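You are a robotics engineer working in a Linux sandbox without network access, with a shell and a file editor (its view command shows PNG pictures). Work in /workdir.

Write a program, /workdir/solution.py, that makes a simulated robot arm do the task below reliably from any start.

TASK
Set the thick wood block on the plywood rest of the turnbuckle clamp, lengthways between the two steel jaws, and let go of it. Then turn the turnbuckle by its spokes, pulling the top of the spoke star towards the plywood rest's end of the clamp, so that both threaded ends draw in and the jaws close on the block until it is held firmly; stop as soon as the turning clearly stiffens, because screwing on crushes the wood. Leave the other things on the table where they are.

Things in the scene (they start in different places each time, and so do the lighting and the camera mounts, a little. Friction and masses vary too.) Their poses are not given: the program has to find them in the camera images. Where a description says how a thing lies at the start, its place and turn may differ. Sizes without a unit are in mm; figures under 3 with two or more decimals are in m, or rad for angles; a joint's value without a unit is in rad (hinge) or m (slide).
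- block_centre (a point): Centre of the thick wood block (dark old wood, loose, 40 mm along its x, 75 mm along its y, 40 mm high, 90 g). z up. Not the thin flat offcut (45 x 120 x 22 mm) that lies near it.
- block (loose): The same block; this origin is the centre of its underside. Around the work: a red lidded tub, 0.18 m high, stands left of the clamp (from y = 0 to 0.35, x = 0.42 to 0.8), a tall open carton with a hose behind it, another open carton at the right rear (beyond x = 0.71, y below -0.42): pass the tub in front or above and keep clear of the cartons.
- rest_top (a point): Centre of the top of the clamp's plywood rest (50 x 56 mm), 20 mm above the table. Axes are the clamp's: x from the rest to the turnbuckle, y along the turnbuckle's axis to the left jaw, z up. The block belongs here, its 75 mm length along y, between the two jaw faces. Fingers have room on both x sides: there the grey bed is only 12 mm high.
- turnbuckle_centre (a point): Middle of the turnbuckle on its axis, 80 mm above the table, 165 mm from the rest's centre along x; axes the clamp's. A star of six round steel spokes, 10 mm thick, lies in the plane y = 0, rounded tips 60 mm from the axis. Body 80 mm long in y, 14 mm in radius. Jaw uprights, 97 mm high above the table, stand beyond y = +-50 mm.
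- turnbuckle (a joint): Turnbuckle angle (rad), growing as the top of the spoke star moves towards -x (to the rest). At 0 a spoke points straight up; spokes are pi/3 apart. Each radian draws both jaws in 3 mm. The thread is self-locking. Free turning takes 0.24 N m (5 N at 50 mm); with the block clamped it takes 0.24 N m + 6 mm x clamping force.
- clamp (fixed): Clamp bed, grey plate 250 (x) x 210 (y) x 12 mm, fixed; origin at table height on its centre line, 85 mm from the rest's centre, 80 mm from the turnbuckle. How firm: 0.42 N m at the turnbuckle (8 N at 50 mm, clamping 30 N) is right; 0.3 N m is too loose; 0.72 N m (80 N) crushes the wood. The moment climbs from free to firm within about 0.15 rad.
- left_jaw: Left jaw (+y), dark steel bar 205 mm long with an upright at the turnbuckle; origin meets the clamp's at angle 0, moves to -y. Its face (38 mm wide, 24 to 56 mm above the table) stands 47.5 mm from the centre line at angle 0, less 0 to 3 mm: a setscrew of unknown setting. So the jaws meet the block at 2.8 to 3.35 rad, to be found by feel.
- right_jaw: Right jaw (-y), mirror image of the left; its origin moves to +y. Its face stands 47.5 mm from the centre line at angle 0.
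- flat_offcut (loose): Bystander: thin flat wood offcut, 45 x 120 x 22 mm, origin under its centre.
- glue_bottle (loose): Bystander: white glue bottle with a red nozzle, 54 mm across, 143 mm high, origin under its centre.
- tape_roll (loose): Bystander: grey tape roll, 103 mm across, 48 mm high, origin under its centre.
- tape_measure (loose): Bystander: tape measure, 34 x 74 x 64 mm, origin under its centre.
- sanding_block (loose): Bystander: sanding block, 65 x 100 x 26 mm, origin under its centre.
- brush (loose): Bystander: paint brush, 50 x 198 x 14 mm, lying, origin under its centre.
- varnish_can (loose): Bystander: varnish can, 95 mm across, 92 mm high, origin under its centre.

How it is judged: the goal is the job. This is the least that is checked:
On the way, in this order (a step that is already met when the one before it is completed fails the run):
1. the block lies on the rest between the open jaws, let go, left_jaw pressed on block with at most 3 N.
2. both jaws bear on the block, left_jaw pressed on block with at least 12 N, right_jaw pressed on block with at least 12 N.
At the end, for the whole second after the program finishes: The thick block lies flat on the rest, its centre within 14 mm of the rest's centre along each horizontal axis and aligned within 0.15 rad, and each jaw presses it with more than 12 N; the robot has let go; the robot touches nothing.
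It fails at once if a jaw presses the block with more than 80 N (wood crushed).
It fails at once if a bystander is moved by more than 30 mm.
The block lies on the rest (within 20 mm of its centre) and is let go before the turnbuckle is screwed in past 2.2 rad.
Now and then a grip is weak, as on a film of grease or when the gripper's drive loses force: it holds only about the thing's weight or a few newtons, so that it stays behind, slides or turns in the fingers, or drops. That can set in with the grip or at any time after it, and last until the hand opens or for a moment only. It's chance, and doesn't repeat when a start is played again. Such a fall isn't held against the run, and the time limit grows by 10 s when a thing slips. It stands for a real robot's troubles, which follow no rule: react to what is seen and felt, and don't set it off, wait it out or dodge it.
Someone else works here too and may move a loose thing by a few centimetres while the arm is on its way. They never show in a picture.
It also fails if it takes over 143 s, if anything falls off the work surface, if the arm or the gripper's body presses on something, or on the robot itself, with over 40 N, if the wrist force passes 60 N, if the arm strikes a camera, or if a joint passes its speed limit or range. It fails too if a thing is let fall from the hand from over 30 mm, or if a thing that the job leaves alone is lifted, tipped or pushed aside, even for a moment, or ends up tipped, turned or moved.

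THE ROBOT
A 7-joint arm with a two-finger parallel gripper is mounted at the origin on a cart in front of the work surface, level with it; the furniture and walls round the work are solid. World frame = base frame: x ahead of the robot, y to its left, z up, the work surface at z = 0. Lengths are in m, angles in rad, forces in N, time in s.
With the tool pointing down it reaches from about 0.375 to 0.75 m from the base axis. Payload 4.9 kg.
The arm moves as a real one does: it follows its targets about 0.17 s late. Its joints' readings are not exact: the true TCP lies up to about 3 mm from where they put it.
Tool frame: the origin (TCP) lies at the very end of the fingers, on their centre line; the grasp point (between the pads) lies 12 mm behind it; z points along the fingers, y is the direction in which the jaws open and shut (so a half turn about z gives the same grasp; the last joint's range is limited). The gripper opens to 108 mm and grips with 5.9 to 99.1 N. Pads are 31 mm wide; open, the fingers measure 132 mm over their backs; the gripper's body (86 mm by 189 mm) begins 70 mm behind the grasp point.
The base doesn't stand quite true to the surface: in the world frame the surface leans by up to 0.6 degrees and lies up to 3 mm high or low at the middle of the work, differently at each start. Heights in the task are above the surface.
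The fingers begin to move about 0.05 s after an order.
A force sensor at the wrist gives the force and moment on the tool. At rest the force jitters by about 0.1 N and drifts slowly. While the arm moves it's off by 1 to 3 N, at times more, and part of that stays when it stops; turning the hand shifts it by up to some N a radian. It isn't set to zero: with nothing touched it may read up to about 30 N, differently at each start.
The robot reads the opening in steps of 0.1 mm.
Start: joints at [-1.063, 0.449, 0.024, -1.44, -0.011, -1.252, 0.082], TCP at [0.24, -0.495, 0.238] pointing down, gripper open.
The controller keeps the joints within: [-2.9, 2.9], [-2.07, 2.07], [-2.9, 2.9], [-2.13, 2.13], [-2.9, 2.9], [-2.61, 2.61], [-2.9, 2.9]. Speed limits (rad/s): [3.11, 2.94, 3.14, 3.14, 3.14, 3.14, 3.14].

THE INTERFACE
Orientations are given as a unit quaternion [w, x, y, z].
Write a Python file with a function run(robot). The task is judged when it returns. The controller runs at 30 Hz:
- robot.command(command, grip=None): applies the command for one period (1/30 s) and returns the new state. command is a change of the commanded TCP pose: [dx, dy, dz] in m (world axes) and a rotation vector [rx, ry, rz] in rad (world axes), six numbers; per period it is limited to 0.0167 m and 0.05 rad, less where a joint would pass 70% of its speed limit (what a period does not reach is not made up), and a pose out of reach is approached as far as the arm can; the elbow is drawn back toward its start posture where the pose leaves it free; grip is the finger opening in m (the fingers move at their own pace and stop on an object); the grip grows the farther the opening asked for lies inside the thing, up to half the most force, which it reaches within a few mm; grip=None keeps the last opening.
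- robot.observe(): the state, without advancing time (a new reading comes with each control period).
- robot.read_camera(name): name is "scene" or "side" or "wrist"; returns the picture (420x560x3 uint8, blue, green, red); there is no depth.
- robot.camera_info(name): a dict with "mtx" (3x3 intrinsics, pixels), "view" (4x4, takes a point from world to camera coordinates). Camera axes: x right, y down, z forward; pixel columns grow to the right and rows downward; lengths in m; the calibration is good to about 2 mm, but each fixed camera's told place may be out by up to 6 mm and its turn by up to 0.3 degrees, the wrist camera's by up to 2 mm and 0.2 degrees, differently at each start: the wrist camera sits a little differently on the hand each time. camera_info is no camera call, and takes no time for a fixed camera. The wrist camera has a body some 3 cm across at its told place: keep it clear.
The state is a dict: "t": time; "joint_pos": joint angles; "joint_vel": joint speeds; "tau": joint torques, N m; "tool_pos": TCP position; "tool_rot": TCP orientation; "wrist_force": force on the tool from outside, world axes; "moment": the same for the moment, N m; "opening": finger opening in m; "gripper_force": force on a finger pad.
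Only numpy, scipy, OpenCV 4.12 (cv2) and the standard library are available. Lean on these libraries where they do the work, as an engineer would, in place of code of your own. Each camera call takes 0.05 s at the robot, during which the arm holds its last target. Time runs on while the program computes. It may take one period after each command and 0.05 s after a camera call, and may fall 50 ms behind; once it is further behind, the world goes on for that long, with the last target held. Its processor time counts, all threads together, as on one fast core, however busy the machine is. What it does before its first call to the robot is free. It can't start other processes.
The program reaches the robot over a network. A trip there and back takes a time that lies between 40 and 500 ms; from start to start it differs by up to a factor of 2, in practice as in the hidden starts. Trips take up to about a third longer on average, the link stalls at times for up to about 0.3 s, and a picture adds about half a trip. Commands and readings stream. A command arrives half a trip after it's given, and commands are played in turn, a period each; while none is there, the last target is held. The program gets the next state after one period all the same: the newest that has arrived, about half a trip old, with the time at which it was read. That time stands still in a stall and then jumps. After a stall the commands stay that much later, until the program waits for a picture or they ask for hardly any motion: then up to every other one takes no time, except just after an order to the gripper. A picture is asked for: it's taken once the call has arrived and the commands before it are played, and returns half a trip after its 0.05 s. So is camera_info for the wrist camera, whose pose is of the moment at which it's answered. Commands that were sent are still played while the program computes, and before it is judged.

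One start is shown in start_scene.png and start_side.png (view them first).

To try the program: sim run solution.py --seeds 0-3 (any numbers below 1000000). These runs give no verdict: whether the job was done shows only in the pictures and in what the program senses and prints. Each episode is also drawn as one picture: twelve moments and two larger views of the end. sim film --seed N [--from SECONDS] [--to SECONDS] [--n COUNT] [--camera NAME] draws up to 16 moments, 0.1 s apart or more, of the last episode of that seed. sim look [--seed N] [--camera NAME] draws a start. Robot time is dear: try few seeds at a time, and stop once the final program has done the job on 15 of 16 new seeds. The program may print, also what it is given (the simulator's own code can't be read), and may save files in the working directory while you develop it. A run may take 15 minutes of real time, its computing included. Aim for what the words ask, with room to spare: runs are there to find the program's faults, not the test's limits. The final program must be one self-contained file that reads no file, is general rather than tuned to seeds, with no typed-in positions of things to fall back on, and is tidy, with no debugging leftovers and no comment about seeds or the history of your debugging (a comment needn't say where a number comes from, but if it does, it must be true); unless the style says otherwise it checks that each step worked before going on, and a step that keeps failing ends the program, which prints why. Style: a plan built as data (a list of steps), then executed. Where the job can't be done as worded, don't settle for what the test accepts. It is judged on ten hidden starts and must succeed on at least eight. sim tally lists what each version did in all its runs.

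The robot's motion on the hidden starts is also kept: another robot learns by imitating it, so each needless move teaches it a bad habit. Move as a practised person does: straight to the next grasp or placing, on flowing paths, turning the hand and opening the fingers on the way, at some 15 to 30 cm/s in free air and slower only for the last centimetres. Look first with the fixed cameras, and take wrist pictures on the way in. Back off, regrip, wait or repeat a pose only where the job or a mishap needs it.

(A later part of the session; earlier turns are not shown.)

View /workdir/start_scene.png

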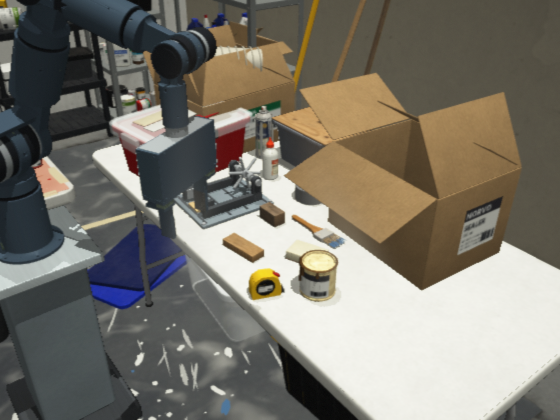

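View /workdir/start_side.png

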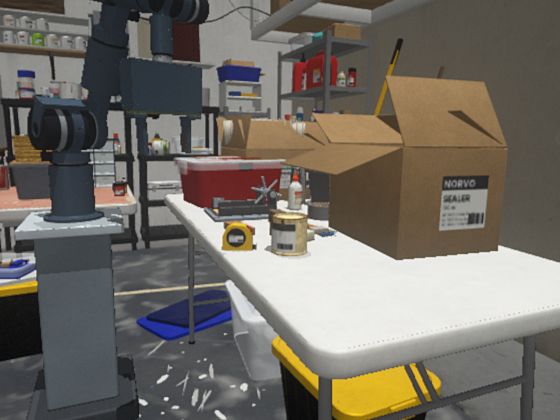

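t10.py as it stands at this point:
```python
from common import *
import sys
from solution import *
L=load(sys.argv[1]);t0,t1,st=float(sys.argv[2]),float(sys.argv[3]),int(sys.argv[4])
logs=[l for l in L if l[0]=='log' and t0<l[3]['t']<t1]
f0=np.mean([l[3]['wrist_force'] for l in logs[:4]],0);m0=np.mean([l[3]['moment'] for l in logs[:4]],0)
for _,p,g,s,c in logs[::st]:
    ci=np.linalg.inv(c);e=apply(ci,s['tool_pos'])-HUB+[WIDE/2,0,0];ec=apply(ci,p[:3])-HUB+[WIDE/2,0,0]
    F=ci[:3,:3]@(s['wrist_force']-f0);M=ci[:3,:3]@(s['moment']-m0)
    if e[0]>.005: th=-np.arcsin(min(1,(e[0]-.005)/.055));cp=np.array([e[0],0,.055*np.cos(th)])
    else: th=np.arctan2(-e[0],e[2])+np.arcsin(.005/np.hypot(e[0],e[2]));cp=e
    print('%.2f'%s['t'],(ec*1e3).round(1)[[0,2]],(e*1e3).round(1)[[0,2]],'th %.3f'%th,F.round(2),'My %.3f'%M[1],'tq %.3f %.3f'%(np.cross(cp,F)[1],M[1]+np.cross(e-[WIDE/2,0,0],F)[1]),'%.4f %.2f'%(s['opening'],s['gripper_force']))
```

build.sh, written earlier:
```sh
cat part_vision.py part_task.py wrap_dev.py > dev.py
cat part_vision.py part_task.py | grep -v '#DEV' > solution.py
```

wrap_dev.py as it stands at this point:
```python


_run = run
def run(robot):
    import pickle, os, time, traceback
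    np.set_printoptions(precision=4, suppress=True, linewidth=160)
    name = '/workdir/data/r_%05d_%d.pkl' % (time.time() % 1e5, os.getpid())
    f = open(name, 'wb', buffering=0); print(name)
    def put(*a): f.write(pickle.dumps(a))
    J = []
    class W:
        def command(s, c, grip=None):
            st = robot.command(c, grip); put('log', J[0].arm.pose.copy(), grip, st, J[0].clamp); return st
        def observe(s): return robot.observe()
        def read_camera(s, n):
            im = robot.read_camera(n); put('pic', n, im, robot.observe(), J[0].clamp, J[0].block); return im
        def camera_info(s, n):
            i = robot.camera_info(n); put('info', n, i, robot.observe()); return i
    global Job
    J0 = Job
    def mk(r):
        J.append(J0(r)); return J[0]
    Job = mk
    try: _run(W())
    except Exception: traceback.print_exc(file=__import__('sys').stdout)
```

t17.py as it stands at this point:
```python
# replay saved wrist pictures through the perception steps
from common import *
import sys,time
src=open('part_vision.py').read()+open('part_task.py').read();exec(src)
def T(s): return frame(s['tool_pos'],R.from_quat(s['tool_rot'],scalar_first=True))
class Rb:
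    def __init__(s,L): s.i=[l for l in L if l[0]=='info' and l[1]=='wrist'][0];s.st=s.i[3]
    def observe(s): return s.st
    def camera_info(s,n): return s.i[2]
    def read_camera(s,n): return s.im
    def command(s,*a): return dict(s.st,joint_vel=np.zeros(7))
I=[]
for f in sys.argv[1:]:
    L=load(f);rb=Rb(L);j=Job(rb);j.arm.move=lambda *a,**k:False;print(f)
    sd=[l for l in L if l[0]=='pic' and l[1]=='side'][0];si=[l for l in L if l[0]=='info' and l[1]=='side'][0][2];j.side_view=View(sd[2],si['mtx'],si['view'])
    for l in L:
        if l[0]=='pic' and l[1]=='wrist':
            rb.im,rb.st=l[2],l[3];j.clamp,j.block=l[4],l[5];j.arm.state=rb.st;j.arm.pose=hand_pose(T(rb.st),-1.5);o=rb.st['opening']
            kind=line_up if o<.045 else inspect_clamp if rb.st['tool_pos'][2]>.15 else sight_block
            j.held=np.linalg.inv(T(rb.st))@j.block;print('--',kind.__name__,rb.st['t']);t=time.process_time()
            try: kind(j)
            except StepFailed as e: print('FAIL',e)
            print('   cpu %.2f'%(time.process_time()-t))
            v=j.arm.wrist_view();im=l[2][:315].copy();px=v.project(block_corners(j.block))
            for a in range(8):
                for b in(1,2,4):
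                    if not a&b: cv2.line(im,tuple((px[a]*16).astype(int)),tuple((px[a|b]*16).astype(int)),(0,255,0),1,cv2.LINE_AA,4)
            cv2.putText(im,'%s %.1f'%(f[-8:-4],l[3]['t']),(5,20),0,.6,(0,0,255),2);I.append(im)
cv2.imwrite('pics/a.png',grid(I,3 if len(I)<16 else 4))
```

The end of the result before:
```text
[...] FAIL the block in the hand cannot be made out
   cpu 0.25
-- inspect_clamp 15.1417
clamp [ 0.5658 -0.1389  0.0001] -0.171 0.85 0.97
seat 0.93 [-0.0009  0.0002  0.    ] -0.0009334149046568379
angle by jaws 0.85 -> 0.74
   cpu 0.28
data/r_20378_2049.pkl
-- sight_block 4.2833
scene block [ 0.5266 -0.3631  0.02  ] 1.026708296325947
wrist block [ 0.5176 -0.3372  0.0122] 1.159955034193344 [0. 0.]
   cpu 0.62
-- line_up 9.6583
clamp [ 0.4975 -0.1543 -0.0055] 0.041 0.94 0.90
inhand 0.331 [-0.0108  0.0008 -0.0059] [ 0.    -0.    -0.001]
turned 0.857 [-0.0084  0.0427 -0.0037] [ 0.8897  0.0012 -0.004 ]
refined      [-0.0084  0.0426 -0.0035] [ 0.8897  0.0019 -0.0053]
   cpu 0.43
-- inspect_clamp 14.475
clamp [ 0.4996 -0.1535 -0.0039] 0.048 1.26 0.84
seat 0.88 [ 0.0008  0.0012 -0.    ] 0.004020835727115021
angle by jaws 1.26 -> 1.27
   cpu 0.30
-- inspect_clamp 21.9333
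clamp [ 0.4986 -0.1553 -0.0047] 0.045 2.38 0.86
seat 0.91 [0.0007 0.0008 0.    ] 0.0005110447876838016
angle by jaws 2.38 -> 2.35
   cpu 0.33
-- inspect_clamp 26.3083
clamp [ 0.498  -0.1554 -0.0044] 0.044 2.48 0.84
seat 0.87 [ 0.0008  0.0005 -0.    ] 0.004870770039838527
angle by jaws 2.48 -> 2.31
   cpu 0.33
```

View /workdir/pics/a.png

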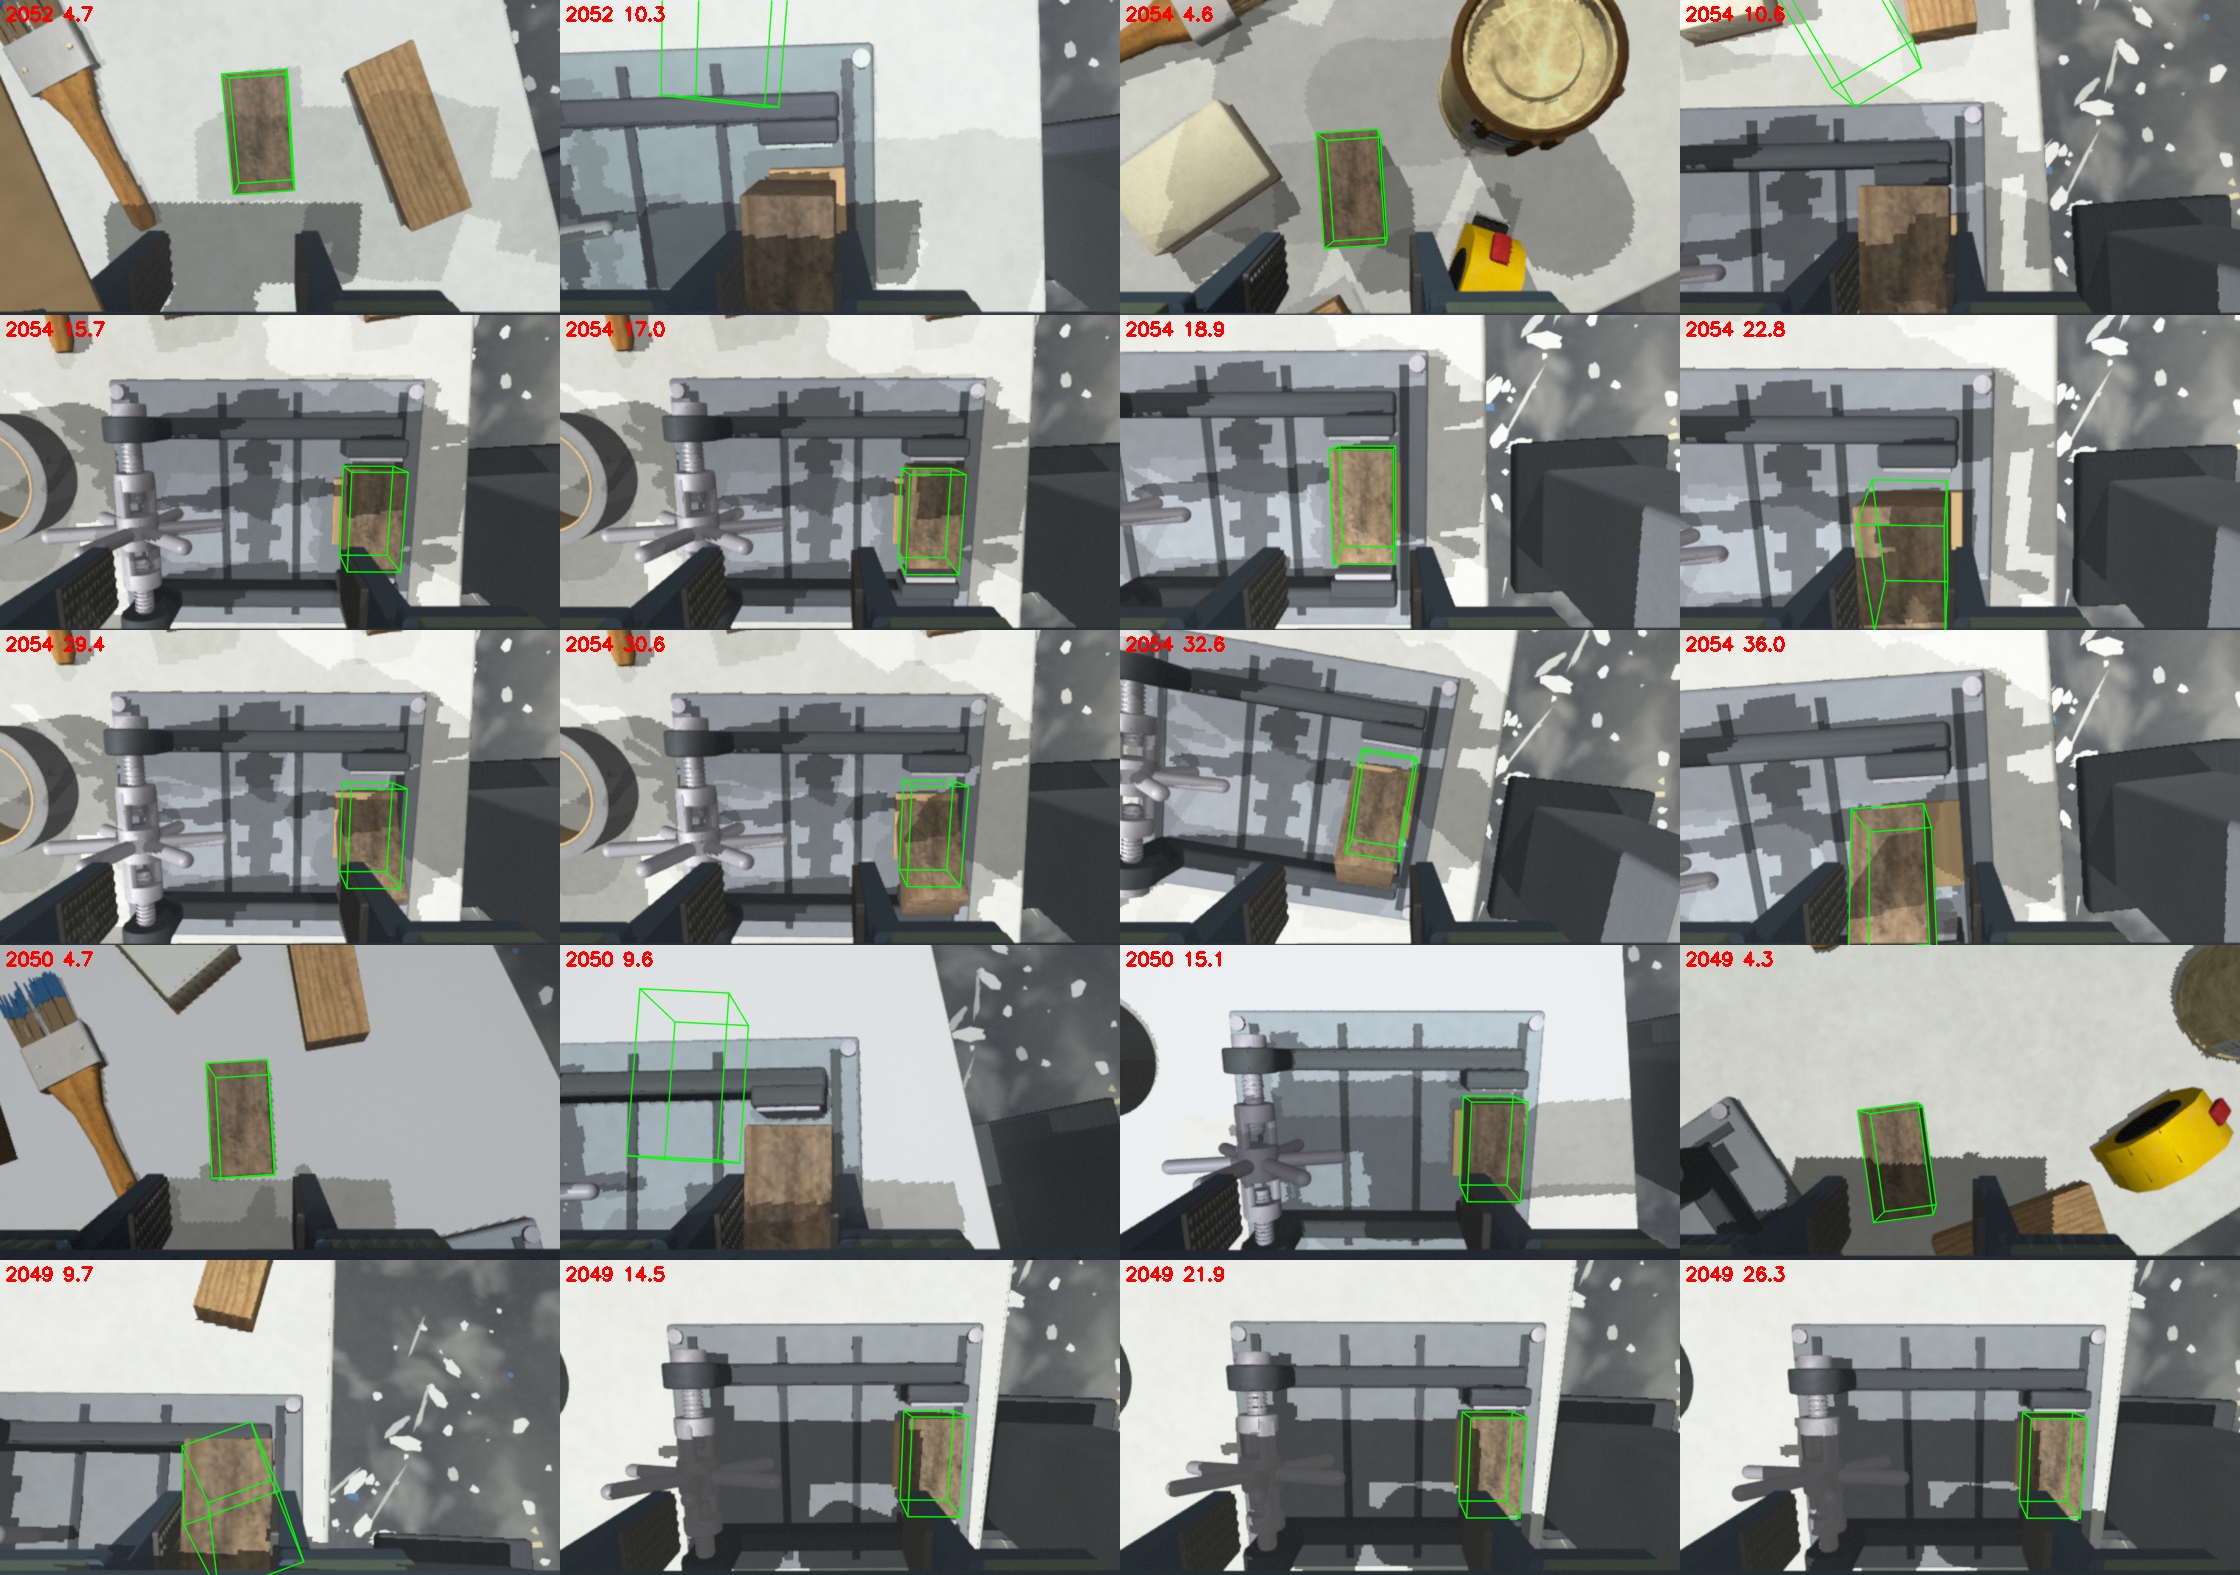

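```bash
cd /workdir; sed -i 's/J\[0\].clamp, J\[0\].block)/J[0].clamp, J[0].block, J[0].held)/' wrap_dev.py; sed -i "s/j.held=np.linalg.inv(T(rb.st))@j.block;/j.held=l[6];/" t17.py; sh build.sh; mkdir -p old; mv data/r_* old/; sim run dev.py --seeds 13,25,9,14 2>&1 | cut -c1-200
```

```text
seed 13: ran (75.2 s, 0.99 s of it while the program computed)
  peaks (forces smoothed over 0.04 s; joint_speed as a share of its limit): {'wrist_N': 37.23, 'joint_speed': 0.29}; upsets: ['block was moved 32 mm at 3.3 s']
  printed:
    /workdir/data/r_20673_2239.pkl
    -- survey the table 0.0
    -- sight the block 1.5417
    scene block [ 0.5557 -0.448   0.02  ] -0.36758470889930134
    wrist block [ 0.5324 -0.4778  0.017 ] -0.2938061872127971 [0. 0.]
    -- grasp the block 4.725
    grasp [ 0.5324 -0.4778  0.019  -1.8646  0.    ]
    -- carry it to the clamp 7.125
    carry 0.0 0.0
    -- line it up 9.3917
    clamp [ 0.5968 -0.2194 -0.002 ] -0.095 1.39 0.93
    inhand 0.942 [-0.0017  0.0014 -0.0011] [ 0.    -0.     0.003]
    turned 0.925 [-0.0016  0.0019 -0.0024] [-0.0155  0.      0.0027]
    refined      [-0.0019  0.0013 -0.0026] [ 0.     -0.      0.0023]
    -- set it down 10.3417
    touch -0.0022 -0.0058 delay 0.63 gf 17.4
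    -- inspect the clamp 14.875
    clamp [ 0.5975 -0.2215  0.0006] -0.098 1.23 0.92
    seat 0.88 [ 0.0002 -0.001   0.    ] 0.0041319107520383066
    angle by jaws 1.23 -> 1.02
    -- take up the slack 16.9833
    -- tighten by feel 19.6917
    felt 0.056 free 0.195 angle 2.802 t 70.1
    felt 0.175 free 0.195 angle 2.831 t 72.2
    clamped at 0.41 N m, about 29 N
    -- withdraw 72.175
    done
seed 25: ran (35.01 s, 0.97 s of it while the program computed)
  peaks (forces smoothed over 0.04 s; joint_speed as a share of its limit): {'wrist_N': 28.38, 'joint_speed': 0.38}
  printed:
    /workdir/data/r_20673_2242.pkl
    -- survey the table 0.0
    -- sight the block 1.65
    scene block [ 0.5117 -0.5098  0.02  ] 1.1193667342249165
    wrist block [ 0.5134 -0.5023  0.0171] 1.1950112724215176 [0. 0.]
    -- grasp the block 4.675
    grasp [ 0.5134 -0.5023  0.0191 -0.3758  0.2   ]
    -- carry it to the clamp 7.0083
    carry 0.0 0.008
    -- line it up 9.5
    clamp [ 0.5276 -0.1945 -0.0024] -0.050 1.07 0.95
    inhand 0.982 [ 0.0011  0.0006 -0.0014] [-0.      0.     -0.0002]
    refined      [ 0.0011  0.0013 -0.0019] [-0.      0.     -0.0021]
    -- set it down 10.6167
    touch -0.0009 -0.0039 delay 0.80 gf 16.1
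    -- inspect the clamp 15.5333
    clamp [ 0.5295 -0.1941 -0.0009] -0.047 0.95 0.95
    seat 0.86 [-0.0002 -0.0009  0.    ] 0.00804636929147575
    angle by jaws 0.95 -> 0.78
    -- take up the slack 17.875
    -- tighten by feel 20.9667
    felt 0.159 free 0.263 angle 3.067 t 32.0
    clamped at 0.40 N m, about 26 N
    -- withdraw 32.0
    done
seed 9: ran (25.1 s, 0.96 s of it while the program computed)
  peaks (forces smoothed over 0.04 s; joint_speed as a share of its limit): {'wrist_N': 37.87, 'joint_speed': 0.37}; upsets: ['block was moved 22 mm at 3.2 s']
  printed:
    /workdir/data/r_20674_2240.pkl
    -- survey the table 0.0
    -- sight the block 1.0917
    scene block [ 0.4105 -0.3825  0.02  ] 1.6892034272664362
    wrist block [ 0.3879 -0.4081  0.0153] 1.6122814546904845 [0. 0.]
    -- grasp the block 4.2
    grasp [ 0.3879 -0.4081  0.0173  0.0415  0.    ]
    -- carry it to the clamp 6.2833
    carry 0.0 0.008
    -- line it up 9.0583
    clamp [ 0.6167 -0.0925 -0.005 ] 0.127 1.60 0.94
    inhand 0.972 [-0.0017  0.0002  0.0025] [-0.      0.      0.0008]
    refined      [-0.0027 -0.0008  0.0036] [-0.      0.      0.0007]
    -- set it down 9.7417
    touch 0.0025 -0.0012 delay 0.47 gf 16.3
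    -- inspect the clamp 12.375
    clamp [ 0.6175 -0.0926 -0.0035] 0.130 1.45 0.94
    seat 0.88 [ 0.0011 -0.0005  0.    ] -0.002907900203445211
    angle by jaws 1.45 -> 1.25
    -- take up the slack 14.5083
    -- tighten by feel 16.825
    felt 0.193 free 0.218 angle 2.870 t 22.4
    clamped at 0.43 N m, about 32 N
    -- withdraw 22.35
    done
seed 14: ran (31.13 s, 1.15 s of it while the program computed)
  peaks (forces smoothed over 0.04 s; joint_speed as a share of its limit): {'wrist_N': 30.33, 'joint_speed': 0.32}
  printed:
    /workdir/data/r_20674_2241.pkl
    -- survey the table 0.0
    -- sight the block 1.1
    scene block [ 0.4713 -0.3462  0.02  ] 2.744717205235232
    wrist block [ 0.4661 -0.3549  0.0163] -0.27261278033081887 [0. 0.]
    -- grasp the block 4.3083
    grasp [ 0.4661 -0.3549  0.0183 -1.8434  0.    ]
    -- carry it to the clamp 6.4833
    carry 0.0 0.008
    -- line it up 8.4583
    clamp [ 0.602  -0.1106 -0.0029] 0.167 1.36 0.96
    inhand 0.969 [-0.0013  0.0004  0.0005] [ 0.      0.     -0.0005]
    refined      [-0.0024 -0.0002  0.0025] [ 0.      0.     -0.0032]
    -- set it down 9.1667
    touch 0.0018 -0.0016 delay 0.47 gf 16.1
    -- inspect the clamp 11.8833
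    clamp [ 0.6032 -0.111  -0.0025] 0.167 1.14 0.87
    seat 0.88 [ 0.0013 -0.0003  0.    ] 0.007636230947449305
    angle by jaws 1.14 -> 1.00
    -- take up the slack 13.9417
    -- tighten by feel 16.6083
    felt 0.150 free 0.247 angle 3.373 t 28.4
    clamped at 0.39 N m, about 25 N
    -- withdraw 28.3667
    done
seed 9 drawn, picture: /workdir/pics/film_18_9.png
seed 13 drawn, picture: /workdir/pics/film_18_13.png
seed 14 drawn, picture: /workdir/pics/film_18_14.png
seed 25 drawn, picture: /workdir/pics/film_18_25.png
4 run
```

```bash
cd /workdir; python3 t10.py data/r_20673_2239.pkl 16.9 30 4; python3 t10.py data/r_20673_2239.pkl 16.9 76 2 | tail -60 | awk 'NR%3==0'; echo;  python3 t10.py data/r_20674_2240.pkl 9.7 13 3;  python3 t10.py data/r_20674_2241.pkl 13.9 29 5 | tail -70
```

```text
16.98 [-16.  85.] [-16.3  86.2] th 0.244 [ 0.24 -0.25  0.03] My -0.009 tq 0.021 0.014 0.0590 0.00
17.32 [-16.2  82.3] [-16.7  82.9] th 0.258 [-0.06  0.16 -0.09] My 0.003 tq -0.006 -0.008 0.0590 0.00
17.45 [-9.1 80.5] [-16.6  82.8] th 0.257 [-0.19  0.12 -0.15] My -0.002 tq -0.018 -0.028 0.0590 0.00
17.59 [ 6.1 76.1] [-16.6  82.8] th 0.257 [-0.05  0.17  0.09] My -0.007 tq -0.003 -0.005 0.0590 0.00
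17.65 [14.7 66.3] [-16.6  82.8] th 0.257 [-0.14  0.12  0.14] My -0.016 tq -0.009 -0.018 0.0600 0.00
17.85 [15.1 55.3] [-15.4  82.8] th 0.243 [-1.84 -0.33  0.39] My 0.055 tq -0.146 -0.070 0.0830 0.00
17.99 [12.8 48. ] [-6.4 81.3] th 0.140 [-0.42 -0.15  0.14] My 0.004 tq -0.033 -0.022 0.1017 0.00
18.04 [ 6.6 47. ] [-2.2 79.7] th 0.091 [-0.05 -0.33  0.81] My 0.013 tq -0.002 0.055 0.1055 0.00
18.23 [ 0.6 47.2] [11.6 68.9] th -0.120 [-0.31 -0.16 -0.2 ] My -0.062 tq -0.015 -0.091 0.1075 0.00
18.38 [-5.4 46.9] [14.6 57.2] th -0.175 [ 0.24  0.01 -0.64] My -0.042 tq 0.022 -0.053 0.1075 0.00
18.49 [-11.3  45.9] [14.2 52.1] th -0.169 [ 0.42 -0.6  -0.22] My -0.015 tq 0.026 -0.002 0.1075 0.00
18.67 [-17.   44.1] [ 8.7 47. ] th -0.067 [ 0.8  -0.83 -0.8 ] My -0.007 tq 0.051 -0.006 0.1075 0.00
18.74 [-22.4  41.5] [ 5.8 47.2] th -0.014 [ 7.05 -1.   -4.05] My -1.435 tq 0.411 -1.298 0.1075 3.73
18.93 [-27.5  38.4] [-1.2 47.8] th 0.129 [ 5.51 -0.91 -4.31] My -0.961 tq 0.258 -0.935 0.1075 2.26
19.04 [-32.2  34.6] [-6.1 47.3] th 0.233 [ 5.97 -1.56 -3.28] My -1.076 tq 0.263 -0.991 0.1075 2.26
19.19 [-36.3  30.2] [-12.4  46. ] th 0.368 [ 5.78 -0.33 -2.09] My -1.170 tq 0.240 -1.043 0.1075 2.26
19.31 [-39.8  25.4] [-17.1  44.3] th 0.473 [ 6.04 -0.33  0.03] My -1.231 tq 0.268 -0.962 0.1075 2.30
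19.43 [-42.7  20.1] [-22.  42.] th 0.588 [5.43 0.42 0.79] My -1.232 tq 0.245 -0.944 0.1075 2.38
19.57 [-44.7  15.4] [-27.1  38.9] th 0.715 [3.89 0.98 3.45] My -1.120 tq 0.245 -0.689 0.1075 2.56
19.72 [-44.9  14.7] [-33.2  34. ] th 0.880 [2.17 1.56 5.3 ] My -0.785 tq 0.250 -0.249 0.1075 2.67
19.87 [-44.9  15.8] [-38.4  28.5] th 1.038 [-0.17  2.58  6.38] My -0.391 tq 0.240 0.194 0.1075 2.72
19.98 [-45.3  26.3] [-41.3  24.4] th 1.141 [-0.06  3.45  6.63] My -0.184 tq 0.273 0.446 0.1075 2.64
20.12 [-46.   45.6] [-43.9  19.8] th 1.251 [-0.89  2.04  5.78] My -0.285 tq 0.236 0.264 0.1075 2.65
20.26 [-45.   63.3] [-45.3  16.9] th 1.316 [-0.73  2.2   5.3 ] My -0.257 tq 0.228 0.257 0.1075 2.45
20.38 [-34.1  73. ] [-45.6  17. ] th 1.318 [1.78 1.72 2.05] My -0.538 tq 0.123 -0.304 0.1075 1.58
20.53 [-16.2  74. ] [-47.1  26.4] th 1.153 [ 0.6   0.08 -1.34] My -0.020 tq -0.047 -0.139 0.1075 0.00
20.62 [ 3.8 74. ] [-46.7  38.2] th 0.968 [-0.29 -0.48 -0.92] My -0.003 tq -0.054 -0.107 0.1075 0.00
20.79 [23.8 74. ] [-44.2  61.5] th 0.689 [-1.45 -0.36 -0.49] My 0.055 tq -0.111 -0.082 0.1075 0.00
20.91 [41.6 72.7] [-36.   72.5] th 0.522 [-0.36 -0.11  0.84] My 0.052 tq 0.004 0.102 0.1075 0.00
21.04 [51.4 62.2] [-20.3  76.6] th 0.322 [ 0.09 -0.46 -0.12] My 0.027 tq 0.004 0.024 0.1075 0.00
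21.16 [52.1 50.8] [-3.9 76.4] th 0.116 [ 0.03 -0.12 -0.23] My 0.004 tq 0.001 -0.007 0.1075 0.00
21.30 [51.7 41.4] [17.  76.1] th -0.220 [ 0.6   0.98 -0.66] My -0.022 tq 0.043 -0.001 0.1075 0.00
21.45 [51.3 32.2] [37.7 74.4] th -0.637 [0.37 0.24 0.02] My -0.059 tq 0.016 -0.031 0.1075 0.00
21.51 [47.9 26.8] [43.9 71.5] th -0.787 [ 0.48 -0.99  0.01] My -0.080 tq 0.018 -0.046 0.1075 0.00
21.51 [41.9 28. ] [43.9 71.5] th -0.787 [ 0.48 -0.99  0.01] My -0.080 tq 0.018 -0.046 0.1075 0.00
21.82 [37.2 31.5] [51.8 47.3] th -1.018 [0.33 0.06 0.08] My -0.004 tq 0.005 0.012 0.1075 0.00
21.96 [32.6 35.4] [51.4 40.1] th -1.005 [-0.03  0.1  -0.02] My -0.001 tq 0.000 -0.002 0.1075 0.00
22.12 [28.  38.5] [51.8 36.1] th -1.019 [ 0.78 -0.63  0.23] My -0.037 tq 0.011 -0.008 0.1075 0.00
22.25 [26.7 39.3] [49.4 29.2] th -0.941 [ 0.69 -0.05  0.03] My -0.032 tq 0.021 -0.012 0.1075 0.00
22.38 [26.3 39.5] [47.4 27.9] th -0.881 [11.76 -0.75  4.15] My -2.756 tq 0.215 -2.401 0.1075 5.74
22.52 [25.9 39.7] [43.8 31.6] th -0.783 [11.9  -0.95  6.06] My -3.007 tq 0.199 -2.569 0.1075 6.09
22.63 [25.6 39.9] [39.9 35.2] th -0.688 [11.53 -2.32  6.28] My -2.977 tq 0.239 -2.483 0.1075 5.88
22.79 [25.2 40.1] [34.3 39.4] th -0.563 [10.39 -0.8   7.55] My -2.726 tq 0.224 -2.169 0.1075 5.23
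22.93 [24.8 40.3] [31.2 41.4] th -0.497 [ 9.04 -1.14  7.81] My -2.471 tq 0.194 -1.919 0.1075 4.66
23.06 [24.5 40.5] [30.6 41.7] th -0.485 [ 9.77 -1.04  8.17] My -2.626 tq 0.225 -2.027 0.1075 4.88
23.07 [24.1 40.7] [30.6 41.7] th -0.484 [ 9.83 -0.88  8.11] My -2.641 tq 0.230 -2.041 0.1075 4.89
23.27 [23.7 40.9] [30.1 42. ] th -0.473 [ 9.7  -1.21  8.57] My -2.668 tq 0.217 -2.056 0.1075 4.92
23.43 [23.5 41. ] [29.6 42.3] th -0.463 [ 9.71 -1.23  8.68] My -2.637 tq 0.221 -2.014 0.1075 4.87
23.59 [23.5 41. ] [29.1 42.5] th -0.454 [ 9.41 -1.12  8.92] My -2.641 tq 0.206 -2.019 0.1075 4.82
23.71 [23.5 41. ] [28.8 42.7] th -0.447 [ 9.55 -1.32  8.88] My -2.612 tq 0.218 -1.980 0.1075 4.79
23.71 [23.5 41. ] [28.8 42.7] th -0.447 [ 9.55 -1.32  8.88] My -2.612 tq 0.218 -1.980 0.1075 4.79
23.99 [23.5 41. ] [28.  43.1] th -0.431 [ 9.06 -1.22  8.83] My -2.588 tq 0.206 -1.967 0.1075 4.71
24.10 [23.5 41. ] [27.7 43.2] th -0.425 [ 8.89 -1.12  8.78] My -2.557 tq 0.203 -1.941 0.1075 4.65
24.27 [23.5 41. ] [27.6 43.3] th -0.422 [ 8.94 -0.7   8.73] My -2.575 tq 0.208 -1.957 0.1075 4.68
24.31 [23.5 41. ] [27.5 43.3] th -0.422 [ 8.94 -0.65  8.79] My -2.577 tq 0.206 -1.957 0.1075 4.69
24.53 [23.4 41.1] [27.5 43.3] th -0.422 [ 9.07 -0.53  8.79] My -2.599 tq 0.213 -1.974 0.1075 4.70
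24.65 [23.4 41.1] [27.5 43.3] th -0.422 [ 9.03 -0.34  8.89] My -2.601 tq 0.208 -1.975 0.1075 4.70
24.78 [23.4 41.1] [27.5 43.3] th -0.421 [ 8.86 -0.16  8.83] My -2.605 tq 0.202 -1.987 0.1075 4.70
24.92 [23.4 41.1] [27.4 43.3] th -0.420 [ 8.98 -0.05  8.91] My -2.620 tq 0.206 -1.994 0.1075 4.71
25.06 [23.4 41.1] [27.4 43.4] th -0.419 [8.96 0.01 8.89] My -2.596 tq 0.207 -1.971 0.1075 4.70
25.19 [23.4 41.1] [27.4 43.4] th -0.419 [9.05 0.07 8.99] My -2.615 tq 0.208 -1.983 0.1075 4.71
25.32 [23.4 41.1] [27.4 43.4] th -0.419 [9.08 0.18 8.95] My -2.611 tq 0.211 -1.978 0.1075 4.71
25.43 [23.3 41.1] [27.4 43.4] th -0.419 [9.06 0.19 9.02] My -2.606 tq 0.209 -1.973 0.1075 4.71
25.59 [23.3 41.1] [27.4 43.4] th -0.419 [9.08 0.27 9.04] My -2.624 tq 0.209 -1.989 0.1075 4.72
25.70 [23.3 41.1] [27.4 43.4] th -0.419 [9.07 0.18 9.07] My -2.605 tq 0.208 -1.970 0.1075 4.70
25.84 [23.3 41.1] [27.3 43.4] th -0.418 [9.   0.17 9.03] My -2.623 tq 0.206 -1.992 0.1075 4.72
25.98 [23.3 41.1] [27.3 43.4] th -0.417 [8.98 0.23 9.01] My -2.612 tq 0.206 -1.982 0.1075 4.71
26.11 [23.3 41.1] [27.3 43.4] th -0.417 [9.05 0.17 9.09] My -2.614 tq 0.207 -1.978 0.1075 4.70
26.26 [23.3 41.1] [27.3 43.4] th -0.417 [8.95 0.23 9.09] My -2.617 tq 0.202 -1.986 0.1075 4.70
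26.35 [23.3 41.1] [27.3 43.4] th -0.417 [9.02 0.08 9.06] My -2.614 tq 0.207 -1.979 0.1075 4.70
26.53 [23.2 41.2] [27.3 43.4] th -0.417 [9.1  0.17 9.08] My -2.600 tq 0.210 -1.962 0.1075 4.71
26.64 [23.2 41.2] [27.3 43.4] th -0.417 [9.03 0.18 9.19] My -2.616 tq 0.203 -1.978 0.1075 4.71
26.75 [23.2 41.2] [27.3 43.4] th -0.417 [9.04 0.05 9.08] My -2.612 tq 0.207 -1.977 0.1075 4.71
26.87 [23.2 41.2] [27.2 43.4] th -0.416 [9.05 0.1  9.17] My -2.609 tq 0.205 -1.971 0.1075 4.71
27.07 [23.2 41.2] [27.2 43.5] th -0.415 [9.01 0.23 9.16] My -2.597 tq 0.205 -1.960 0.1075 4.69
27.17 [23.2 41.2] [27.2 43.5] th -0.415 [8.99 0.23 9.32] My -2.620 tq 0.200 -1.979 0.1075 4.69
27.32 [23.2 41.2] [27.2 43.5] th -0.415 [9.04 0.25 9.17] My -2.603 tq 0.206 -1.964 0.1075 4.70
27.44 [23.2 41.2] [27.1 43.5] th -0.414 [ 9.02 -0.01  9.42] My -2.596 tq 0.198 -1.951 0.1075 4.67
27.57 [23.1 41.2] [27.2 43.5] th -0.415 [ 8.99 -0.    9.27] My -2.606 tq 0.201 -1.966 0.1075 4.68
27.70 [23.1 41.2] [27.2 43.5] th -0.415 [9.   0.15 9.29] My -2.606 tq 0.201 -1.965 0.1075 4.69
27.85 [23.1 41.2] [27.2 43.5] th -0.415 [9.11 0.12 9.36] My -2.601 tq 0.205 -1.953 0.1075 4.69
27.98 [23.1 41.2] [27.1 43.5] th -0.414 [9.16 0.16 9.37] My -2.612 tq 0.207 -1.962 0.1075 4.70
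28.10 [23.1 41.2] [27.1 43.5] th -0.413 [9.04 0.09 9.24] My -2.590 tq 0.205 -1.949 0.1075 4.68
28.23 [23.1 41.2] [27.1 43.5] th -0.413 [9.01 0.16 9.51] My -2.589 tq 0.196 -1.941 0.1075 4.68
28.38 [23.1 41.2] [27.1 43.5] th -0.413 [8.99 0.11 9.47] My -2.603 tq 0.197 -1.956 0.1075 4.69
28.52 [23.1 41.2] [27.1 43.5] th -0.413 [9.01 0.15 9.49] My -2.620 tq 0.197 -1.972 0.1075 4.69
28.62 [23.  41.3] [27.1 43.5] th -0.413 [9.07 0.17 9.44] My -2.609 tq 0.201 -1.960 0.1075 4.69
28.78 [23.  41.3] [27.1 43.5] th -0.413 [ 8.96 -0.01  9.41] My -2.593 tq 0.197 -1.949 0.1075 4.66
28.93 [23.  41.3] [27.1 43.5] th -0.413 [ 9.1  -0.06  9.57] My -2.596 tq 0.199 -1.942 0.1075 4.67
29.06 [23.  41.3] [27.  43.5] th -0.412 [ 8.97 -0.09  9.38] My -2.602 tq 0.199 -1.958 0.1075 4.68
29.18 [23.  41.3] [27.  43.6] th -0.411 [ 9.   -0.04  9.28] My -2.598 tq 0.204 -1.955 0.1075 4.67
29.32 [23.  41.3] [27.  43.6] th -0.411 [ 9.08 -0.08  9.42] My -2.599 tq 0.204 -1.948 0.1075 4.68
29.47 [23.  41.3] [27.  43.6] th -0.411 [8.97 0.09 9.43] My -2.584 tq 0.198 -1.938 0.1075 4.68
29.60 [23.  41.3] [27.  43.6] th -0.411 [8.98 0.14 9.25] My -2.609 tq 0.203 -1.968 0.1075 4.68
29.73 [23.  41.3] [27.  43.6] th -0.411 [9.06 0.03 9.41] My -2.604 tq 0.203 -1.955 0.1075 4.68
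29.87 [23.  41.3] [27.  43.6] th -0.411 [9.06 0.03 9.38] My -2.588 tq 0.204 -1.940 0.1075 4.68
69.67 [19.3 43. ] [23.3 45.2] th -0.340 [ 9.28 -1.    8.94] My -2.576 tq 0.273 -1.882 0.1075 4.68
69.93 [19.3 43. ] [23.3 45.2] th -0.340 [ 9.11 -0.84  8.96] My -2.568 tq 0.263 -1.882 0.1075 4.64
70.07 [19.3 43. ] [23.3 45.2] th -0.340 [ 9.09 -0.93  9.01] My -2.557 tq 0.261 -1.870 0.1075 4.64
70.33 [19.2 43. ] [23.3 45.2] th -0.340 [ 9.14 -0.91  8.95] My -2.542 tq 0.265 -1.855 0.1075 4.63
70.48 [19.  43.1] [23.3 45.2] th -0.340 [ 9.05 -1.01  9.03] My -2.562 tq 0.258 -1.877 0.1075 4.63
70.69 [18.9 43.2] [23.3 45.2] th -0.340 [ 9.13 -0.95  8.97] My -2.552 tq 0.264 -1.864 0.1075 4.62
70.91 [18.6 43.2] [23.2 45.2] th -0.338 [ 9.3  -1.14  8.83] My -2.582 tq 0.277 -1.890 0.1075 4.73
71.12 [18.3 43.4] [23.  45.3] th -0.334 [ 9.48 -1.3   8.66] My -2.615 tq 0.293 -1.917 0.1075 4.81
71.29 [17.9 43.5] [22.9 45.3] th -0.331 [ 9.59 -1.27  8.53] My -2.630 tq 0.303 -1.929 0.1075 4.88
71.51 [17.5 43.7] [22.7 45.4] th -0.327 [ 9.9  -1.04  8.35] My -2.677 tq 0.326 -1.966 0.1075 4.99
71.72 [17.5 43.7] [22.4 45.5] th -0.321 [10.12 -1.22  8.06] My -2.732 tq 0.348 -2.016 0.1075 5.12
71.90 [17.5 43.7] [22.1 45.7] th -0.316 [10.44 -1.44  7.95] My -2.754 tq 0.370 -2.024 0.1075 5.24
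72.11 [17.5 43.7] [21.8 45.8] th -0.311 [10.59 -1.27  7.76] My -2.792 tq 0.385 -2.058 0.1075 5.35
72.24 [17.8 43.7] [21.8 45.8] th -0.311 [10.64 -1.33  7.87] My -2.797 tq 0.385 -2.057 0.1075 5.36
72.53 [24.3 46.9] [21.8 45.8] th -0.311 [10.57 -1.24  7.77] My -2.798 tq 0.384 -2.064 0.1075 5.34
72.66 [24.5 69.8] [21.8 45.8] th -0.311 [10.52 -1.2   7.81] My -2.791 tq 0.381 -2.058 0.1075 5.33
72.92 [24.5 89.1] [22.  46.1] th -0.315 [ 2.72 -0.69  3.  ] My -0.764 tq 0.076 -0.543 0.1075 1.37
73.12 [24.5 90. ] [22.9 52. ] th -0.331 [-0.13 -0.76 -1.17] My -0.022 tq 0.020 -0.065 0.1075 0.00
73.30 [24.5 90. ] [24.3 73.5] th -0.358 [-0.72 -0.39 -0.88] My -0.010 tq -0.016 -0.089 0.1075 0.00
73.47 [24.5 90. ] [25.  88.4] th -0.372 [ 0.2  -0.49  0.24] My -0.015 tq 0.004 0.010 0.1075 0.00

9.74 [-124.   17.] [-124.    17.5] th 1.470 [0.03 0.04 0.04] My 0.001 tq 0.006 0.009 0.0399 49.55
9.95 [-118.8   21.9] [-119.    22.4] th 1.426 [ 0.01  0.03 -0.14] My -0.001 tq -0.016 -0.025 0.0399 49.55
10.07 [-117.6   20.1] [-119.    22.3] th 1.427 [-0.15  0.07 -0.19] My 0.001 tq -0.026 -0.036 0.0399 49.55
10.18 [-114.1   15. ] [-118.9   22.3] th 1.427 [-0.12  0.16 -0.1 ] My -0.008 tq -0.014 -0.028 0.0399 49.55
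10.28 [-110.5    9.4] [-118.9   22.3] th 1.427 [ 0.02  0.09 -0.07] My -0.014 tq -0.008 -0.026 0.0399 49.55
10.37 [-108.6    3.4] [-118.8   22.2] th 1.427 [-0.07  0.07 -0.17] My 0.023 tq -0.022 -0.009 0.0399 49.55
10.46 [-108.3   -2.9] [-117.8   21.5] th 1.432 [-0.04  0.37  0.18] My 0.006 tq 0.020 0.036 0.0399 49.55
10.52 [-108.3   -7.3] [-116.6   20. ] th 1.443 [-0.29  0.05 -0.08] My 0.027 tq -0.016 0.006 0.0399 49.55
10.65 [-108.3  -11.2] [-112.6   13.1] th 1.499 [ 0.32  0.02 -1.31] My -0.014 tq -0.143 -0.227 0.0399 49.55
10.76 [-108.3  -15.1] [-109.7    6.3] th 1.559 [-0.29  0.09  0.  ] My 0.005 tq -0.001 0.003 0.0399 49.55
10.86 [-108.3  -18.9] [-108.2    0.4] th 1.614 [ 0.67 -0.24  0.64] My -0.028 tq 0.070 0.076 0.0399 19.51
10.92 [-108.3  -22.8] [-108.3   -2.9] th 1.643 [ 0.61 -0.25 -0.54] My -0.003 tq -0.060 -0.091 0.0400 16.16
11.08 [-108.3  -26.6] [-108.3   -9.9] th 1.708 [-0.41  0.44  0.08] My -0.010 tq 0.013 0.008 0.0400 16.15
11.17 [-108.3  -30.5] [-108.2  -13. ] th 1.736 [-0.24  0.17  0.38] My -0.012 tq 0.044 0.053 0.0400 16.15
11.26 [-108.3  -34.3] [-108.2  -16.6] th 1.769 [ 0.78  0.   -0.24] My -0.009 tq -0.039 -0.061 0.0400 16.15
11.38 [-108.3  -38. ] [-108.3  -21.1] th 1.809 [ 0.25 -0.62 -0.31] My -0.009 tq -0.038 -0.064 0.0400 16.15
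11.48 [-108.3  -39.7] [-108.3  -24.9] th 1.842 [ 0.02 -0.5   0.43] My 0.000 tq 0.046 0.070 0.0400 16.15
11.57 [-108.3  -40.3] [-108.3  -28.3] th 1.871 [-0.2  -0.53  0.21] My 0.009 tq 0.028 0.048 0.0400 16.15
11.68 [-108.3  -40.9] [-108.3  -32.2] th 1.904 [-0.76  0.09 -0.8 ] My -0.005 tq -0.063 -0.111 0.0400 16.15
11.76 [-108.3  -41.5] [-108.3  -35.3] th 1.930 [ 0.02  0.22 -0.93] My -0.004 tq -0.101 -0.155 0.0400 16.15
11.88 [-108.3  -42.1] [-108.5  -38.5] th 1.955 [-0.34 -0.14 -0.15] My -0.001 tq -0.003 -0.013 0.0400 16.15
11.96 [-108.3  -42.7] [-108.4  -39.1] th 1.961 [-2.08  3.73 17.63] My 0.830 tq 1.994 3.775 0.0400 16.29
12.07 [-108.3  -42.7] [-108.2  -39.4] th 1.964 [-3.24  4.43 24.64] My 1.143 tq 2.795 5.268 0.0400 17.31
12.12 [-108.3  -42.7] [-108.1  -39.5] th 1.964 [-3.29  5.39 27.37] My 1.181 tq 3.090 5.749 0.0400 17.97
12.25 [-108.3  -42.7] [-108.   -39.7] th 1.966 [-4.87  6.38 35.32] My 1.482 tq 4.009 7.399 0.0400 19.09
12.38 [-108.3  -42.7] [-107.4  -40.9] th 1.978 [0.59 0.74 0.73] My -0.050 tq 0.054 0.044 0.0437 0.00
12.46 [-108.3  -42.7] [-108.1  -42.1] th 1.985 [-0.29  0.32  1.03] My -0.002 tq 0.123 0.176 0.0533 0.00
12.56 [-108.3  -40.3] [-108.3  -42.5] th 1.987 [ 0.15 -0.12  0.99] My -0.007 tq 0.101 0.147 0.0584 0.00
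12.68 [-108.3  -31. ] [-108.5  -42.9] th 1.990 [0.02 0.11 1.17] My -0.009 tq 0.126 0.181 0.0589 0.00
12.78 [-108.3  -13.7] [-108.6  -43.1] th 1.991 [-0.02 -0.15  1.04] My -0.014 tq 0.114 0.156 0.0590 0.00
12.86 [-108.1    8.2] [-108.6  -42.9] th 1.990 [ 0.06 -0.17  1.03] My -0.010 tq 0.109 0.155 0.0590 0.00
12.97 [-105.2   27.9] [-108.3  -42.2] th 1.986 [ 0.19 -0.25  0.82] My -0.023 tq 0.081 0.102 0.0590 0.00
17.38 [-21.1  74. ] [-47.2  21.3] th 1.243 [-0.21  0.64 -1.27] My 0.032 tq -0.064 -0.101 0.1075 0.00
17.54 [ 3.8 74. ] [-46.7  41.8] th 0.922 [-0.53 -0.16 -0.61] My 0.007 tq -0.051 -0.077 0.1075 0.00
17.75 [28.6 74. ] [-40.4  68.5] th 0.596 [-1.33  0.96  0.11] My 0.079 tq -0.087 -0.002 0.1075 0.00
17.90 [48.  68.7] [-24.9  76. ] th 0.380 [-1.83  0.62  0.62] My 0.050 tq -0.123 -0.040 0.1075 0.00
18.07 [52.2 53.2] [-0.6 76.1] th 0.073 [ 0.79 -0.63 -0.04] My 0.017 tq 0.060 0.076 0.1075 0.00
18.24 [51.7 41.4] [24.  75.8] th -0.354 [ 0.16  0.25 -0.74] My -0.017 tq 0.026 -0.028 0.1075 0.00
18.38 [51.  30.1] [42.2 72.5] th -0.743 [ 0.83 -0.98 -0.1 ] My -0.056 tq 0.038 0.003 0.1075 0.00
18.57 [44.7 27.2] [50.6 56.9] th -0.978 [ 0.09  0.69 -0.67] My 0.000 tq 0.037 0.003 0.1075 0.00
18.73 [38.3 30.5] [51.8 45.9] th -1.018 [0.09 0.32 0.77] My -0.010 tq -0.037 -0.004 0.1075 0.00
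18.91 [32.6 35.4] [51.  33.2] th -0.990 [ 0.6  -0.29 -0.96] My -0.031 tq 0.067 -0.014 0.1075 0.00
19.08 [27.3 38.9] [45.  26.8] th -0.813 [ 3.48 -0.87 -1.86] My -1.039 tq 0.215 -0.962 0.1075 3.04
19.19 [26.3 39.5] [42.7 29.1] th -0.755 [ 5.41 -1.65 -0.99] My -1.226 tq 0.259 -1.080 0.1075 2.90
19.41 [25.7 39.8] [35.5 35.6] th -0.587 [ 5.67 -0.8   0.24] My -1.225 tq 0.251 -1.019 0.1075 2.81
19.57 [25.1 40.2] [29.9 39.4] th -0.470 [ 4.11 -0.08 -0.38] My -0.964 tq 0.213 -0.811 0.1075 2.33
19.73 [24.4 40.6] [28.  40.4] th -0.432 [5.74 0.68 1.82] My -1.378 tq 0.236 -1.099 0.1075 2.92
19.87 [23.8 40.9] [27.6 40.6] th -0.423 [6.04 0.57 2.15] My -1.467 tq 0.243 -1.166 0.1075 3.05
20.07 [23.2 41.2] [26.8 41. ] th -0.407 [6.   0.93 2.26] My -1.444 tq 0.242 -1.137 0.1075 3.01
20.20 [22.5 41.5] [26.3 41.3] th -0.397 [5.88 0.68 2.31] My -1.437 tq 0.238 -1.130 0.1075 2.99
20.31 [21.9 41.8] [25.9 41.5] th -0.389 [5.81 0.7  2.23] My -1.436 tq 0.238 -1.132 0.1075 2.97
20.56 [21.8 41.9] [24.9 42. ] th -0.370 [5.88 0.72 2.45] My -1.424 tq 0.241 -1.105 0.1075 2.93
20.74 [21.1 42.2] [24.2 42.3] th -0.356 [5.76 1.   2.16] My -1.364 tq 0.245 -1.057 0.1075 2.87
20.91 [20.5 42.5] [23.7 42.5] th -0.346 [5.87 0.88 2.28] My -1.402 tq 0.250 -1.083 0.1075 2.89
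21.07 [19.8 42.8] [23.2 42.8] th -0.337 [5.81 0.91 2.56] My -1.382 tq 0.242 -1.055 0.1075 2.85
21.20 [19.2 43. ] [22.8 42.9] th -0.329 [5.71 0.97 2.48] My -1.372 tq 0.240 -1.050 0.1075 2.84
21.41 [18.5 43.3] [22.  43.3] th -0.313 [5.93 0.92 2.29] My -1.359 tq 0.260 -1.029 0.1075 2.80
21.57 [17.8 43.6] [21.3 43.6] th -0.301 [5.68 0.68 2.18] My -1.341 tq 0.252 -1.022 0.1075 2.77
21.75 [17.2 43.8] [20.6 43.8] th -0.287 [6.02 1.13 2.51] My -1.329 tq 0.266 -0.981 0.1075 2.74
21.91 [16.5 44.1] [19.9 44.1] th -0.274 [5.89 0.78 2.36] My -1.300 tq 0.265 -0.960 0.1075 2.71
22.04 [15.8 44.3] [19.4 44.3] th -0.264 [5.42 0.96 2.45] My -1.293 tq 0.240 -0.968 0.1075 2.69
22.25 [15.1 44.6] [18.5 44.6] th -0.248 [5.23 0.83 2.27] My -1.279 tq 0.237 -0.965 0.1075 2.65
22.39 [14.5 44.8] [17.9 44.8] th -0.237 [5.38 1.02 2.48] My -1.284 tq 0.243 -0.953 0.1075 2.63
22.58 [13.8 45. ] [17.1 45.1] th -0.222 [5.28 0.95 2.06] My -1.269 tq 0.248 -0.955 0.1075 2.59
22.68 [13.1 45.2] [16.7 45.2] th -0.214 [5.6  0.96 2.26] My -1.242 tq 0.263 -0.904 0.1075 2.57
22.90 [12.4 45.4] [15.8 45.5] th -0.197 [5.29 1.25 2.24] My -1.232 tq 0.250 -0.906 0.1075 2.54
23.07 [11.7 45.6] [15.1 45.7] th -0.184 [4.99 0.96 2.21] My -1.230 tq 0.236 -0.915 0.1075 2.52
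23.21 [11.  45.8] [14.5 45.8] th -0.173 [4.95 1.15 2.18] My -1.208 tq 0.237 -0.894 0.1075 2.50
23.41 [10.3 45.9] [13.6 46.1] th -0.157 [5.02 0.78 2.05] My -1.178 tq 0.245 -0.863 0.1075 2.46
23.57 [ 9.6 46.1] [12.9 46.2] th -0.145 [5.39 1.16 1.88] My -1.171 tq 0.269 -0.845 0.1075 2.44
23.75 [ 9.  46.3] [12.1 46.4] th -0.130 [5.14 1.07 1.9 ] My -1.166 tq 0.257 -0.847 0.1075 2.43
23.91 [ 8.3 46.4] [11.4 46.6] th -0.117 [4.83 1.22 2.15] My -1.180 tq 0.239 -0.864 0.1075 2.42
24.06 [ 7.5 46.5] [10.8 46.7] th -0.105 [4.92 1.19 1.78] My -1.161 tq 0.250 -0.854 0.1075 2.41
24.24 [ 6.8 46.7] [ 9.9 46.9] th -0.090 [5.02 1.43 1.76] My -1.164 tq 0.258 -0.851 0.1075 2.40
24.36 [ 6.1 46.8] [ 9.4 47. ] th -0.081 [4.55 1.44 2.03] My -1.161 tq 0.230 -0.856 0.1075 2.39
24.57 [ 5.4 46.9] [ 8.5 47.1] th -0.064 [4.86 1.58 1.83] My -1.157 tq 0.251 -0.845 0.1075 2.38
24.73 [ 4.7 47. ] [ 7.8 47.2] th -0.051 [4.66 1.49 1.72] My -1.159 tq 0.242 -0.860 0.1075 2.37
24.91 [ 4.  47.1] [ 7.  47.3] th -0.037 [4.76 1.63 1.93] My -1.156 tq 0.248 -0.840 0.1075 2.37
25.07 [ 3.3 47.1] [ 6.3 47.4] th -0.024 [4.96 1.78 1.63] My -1.154 tq 0.263 -0.841 0.1075 2.37
25.23 [ 2.6 47.2] [ 5.6 47.5] th -0.011 [4.8  1.82 1.58] My -1.150 tq 0.255 -0.846 0.1075 2.37
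25.37 [ 1.9 47.2] [ 5.1 47.6] th -0.001 [4.58 1.56 1.23] My -1.147 tq 0.245 -0.869 0.1075 2.38
25.58 [ 1.2 47.2] [ 4.1 47.6] th 0.018 [4.43 1.75 1.24] My -1.159 tq 0.206 -0.886 0.1075 2.40
25.73 [ 0.5 47.2] [ 3.5 47.7] th 0.031 [4.49 1.88 1.4 ] My -1.147 tq 0.209 -0.862 0.1075 2.41
25.90 [-0.3 47.3] [ 2.8 47.7] th 0.046 [4.51 1.88 1.3 ] My -1.151 tq 0.211 -0.869 0.1075 2.42
26.07 [-1.  47.2] [ 2.  47.7] th 0.062 [4.6  1.72 1.42] My -1.155 tq 0.217 -0.861 0.1075 2.43
26.23 [-1.7 47.2] [ 1.4 47.8] th 0.076 [5.1  1.95 1.56] My -1.165 tq 0.241 -0.839 0.1075 2.43
26.39 [-2.4 47.2] [ 0.7 47.8] th 0.090 [5.07 1.7  1.6 ] My -1.156 tq 0.241 -0.829 0.1075 2.44
26.58 [-3.1 47.2] [-0.1 47.8] th 0.108 [5.15 1.61 1.9 ] My -1.161 tq 0.246 -0.812 0.1075 2.44
26.74 [-3.8 47.1] [-0.8 47.8] th 0.121 [4.78 1.65 1.69] My -1.166 tq 0.229 -0.845 0.1075 2.45
26.85 [-4.5 47. ] [-1.3 47.7] th 0.131 [4.52 1.75 1.84] My -1.161 tq 0.218 -0.844 0.1075 2.45
27.07 [-5.2 47. ] [-2.2 47.7] th 0.151 [4.78 1.73 1.71] My -1.160 tq 0.232 -0.836 0.1075 2.46
27.23 [-6.  46.9] [-2.9 47.7] th 0.165 [4.59 1.6  1.84] My -1.160 tq 0.224 -0.836 0.1075 2.46
27.41 [-6.7 46.8] [-3.6 47.6] th 0.181 [5.05 1.88 1.88] My -1.148 tq 0.247 -0.799 0.1075 2.47
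27.53 [-7.4 46.7] [-4.  47.6] th 0.189 [5.74 1.84 2.01] My -1.274 tq 0.281 -0.885 0.1075 2.72
27.74 [-8.1 46.6] [-4.6 47.5] th 0.202 [6.18 1.64 1.78] My -1.463 tq 0.302 -1.065 0.1075 3.14
27.91 [-8.1 46.6] [-5.1 47.5] th 0.212 [6.75 1.93 1.42] My -1.615 tq 0.328 -1.211 0.1075 3.47
28.03 [-8.1 46.6] [-5.4 47.4] th 0.219 [7.34 1.39 1.34] My -1.723 tq 0.355 -1.295 0.1075 3.73
28.20 [-8.1 46.6] [-5.9 47.3] th 0.228 [8.06 1.78 0.99] My -1.878 tq 0.387 -1.437 0.1075 4.04
28.40 [-8.1 46.6] [-6.  47.3] th 0.231 [8.17 1.7  1.17] My -1.928 tq 0.394 -1.471 0.1075 4.16
28.57 [-6.  47.2] [-6.  47.3] th 0.232 [8.31 1.7  1.2 ] My -1.937 tq 0.400 -1.472 0.1075 4.17
28.74 [-1.4 53.4] [-6.  47.3] th 0.232 [8.35 1.93 1.2 ] My -1.933 tq 0.402 -1.466 0.1075 4.17
28.89 [-1.3 73.5] [-6.  47.6] th 0.230 [ 6.86  2.08 -2.85] My -1.427 tq 0.309 -1.272 0.1075 3.15
```

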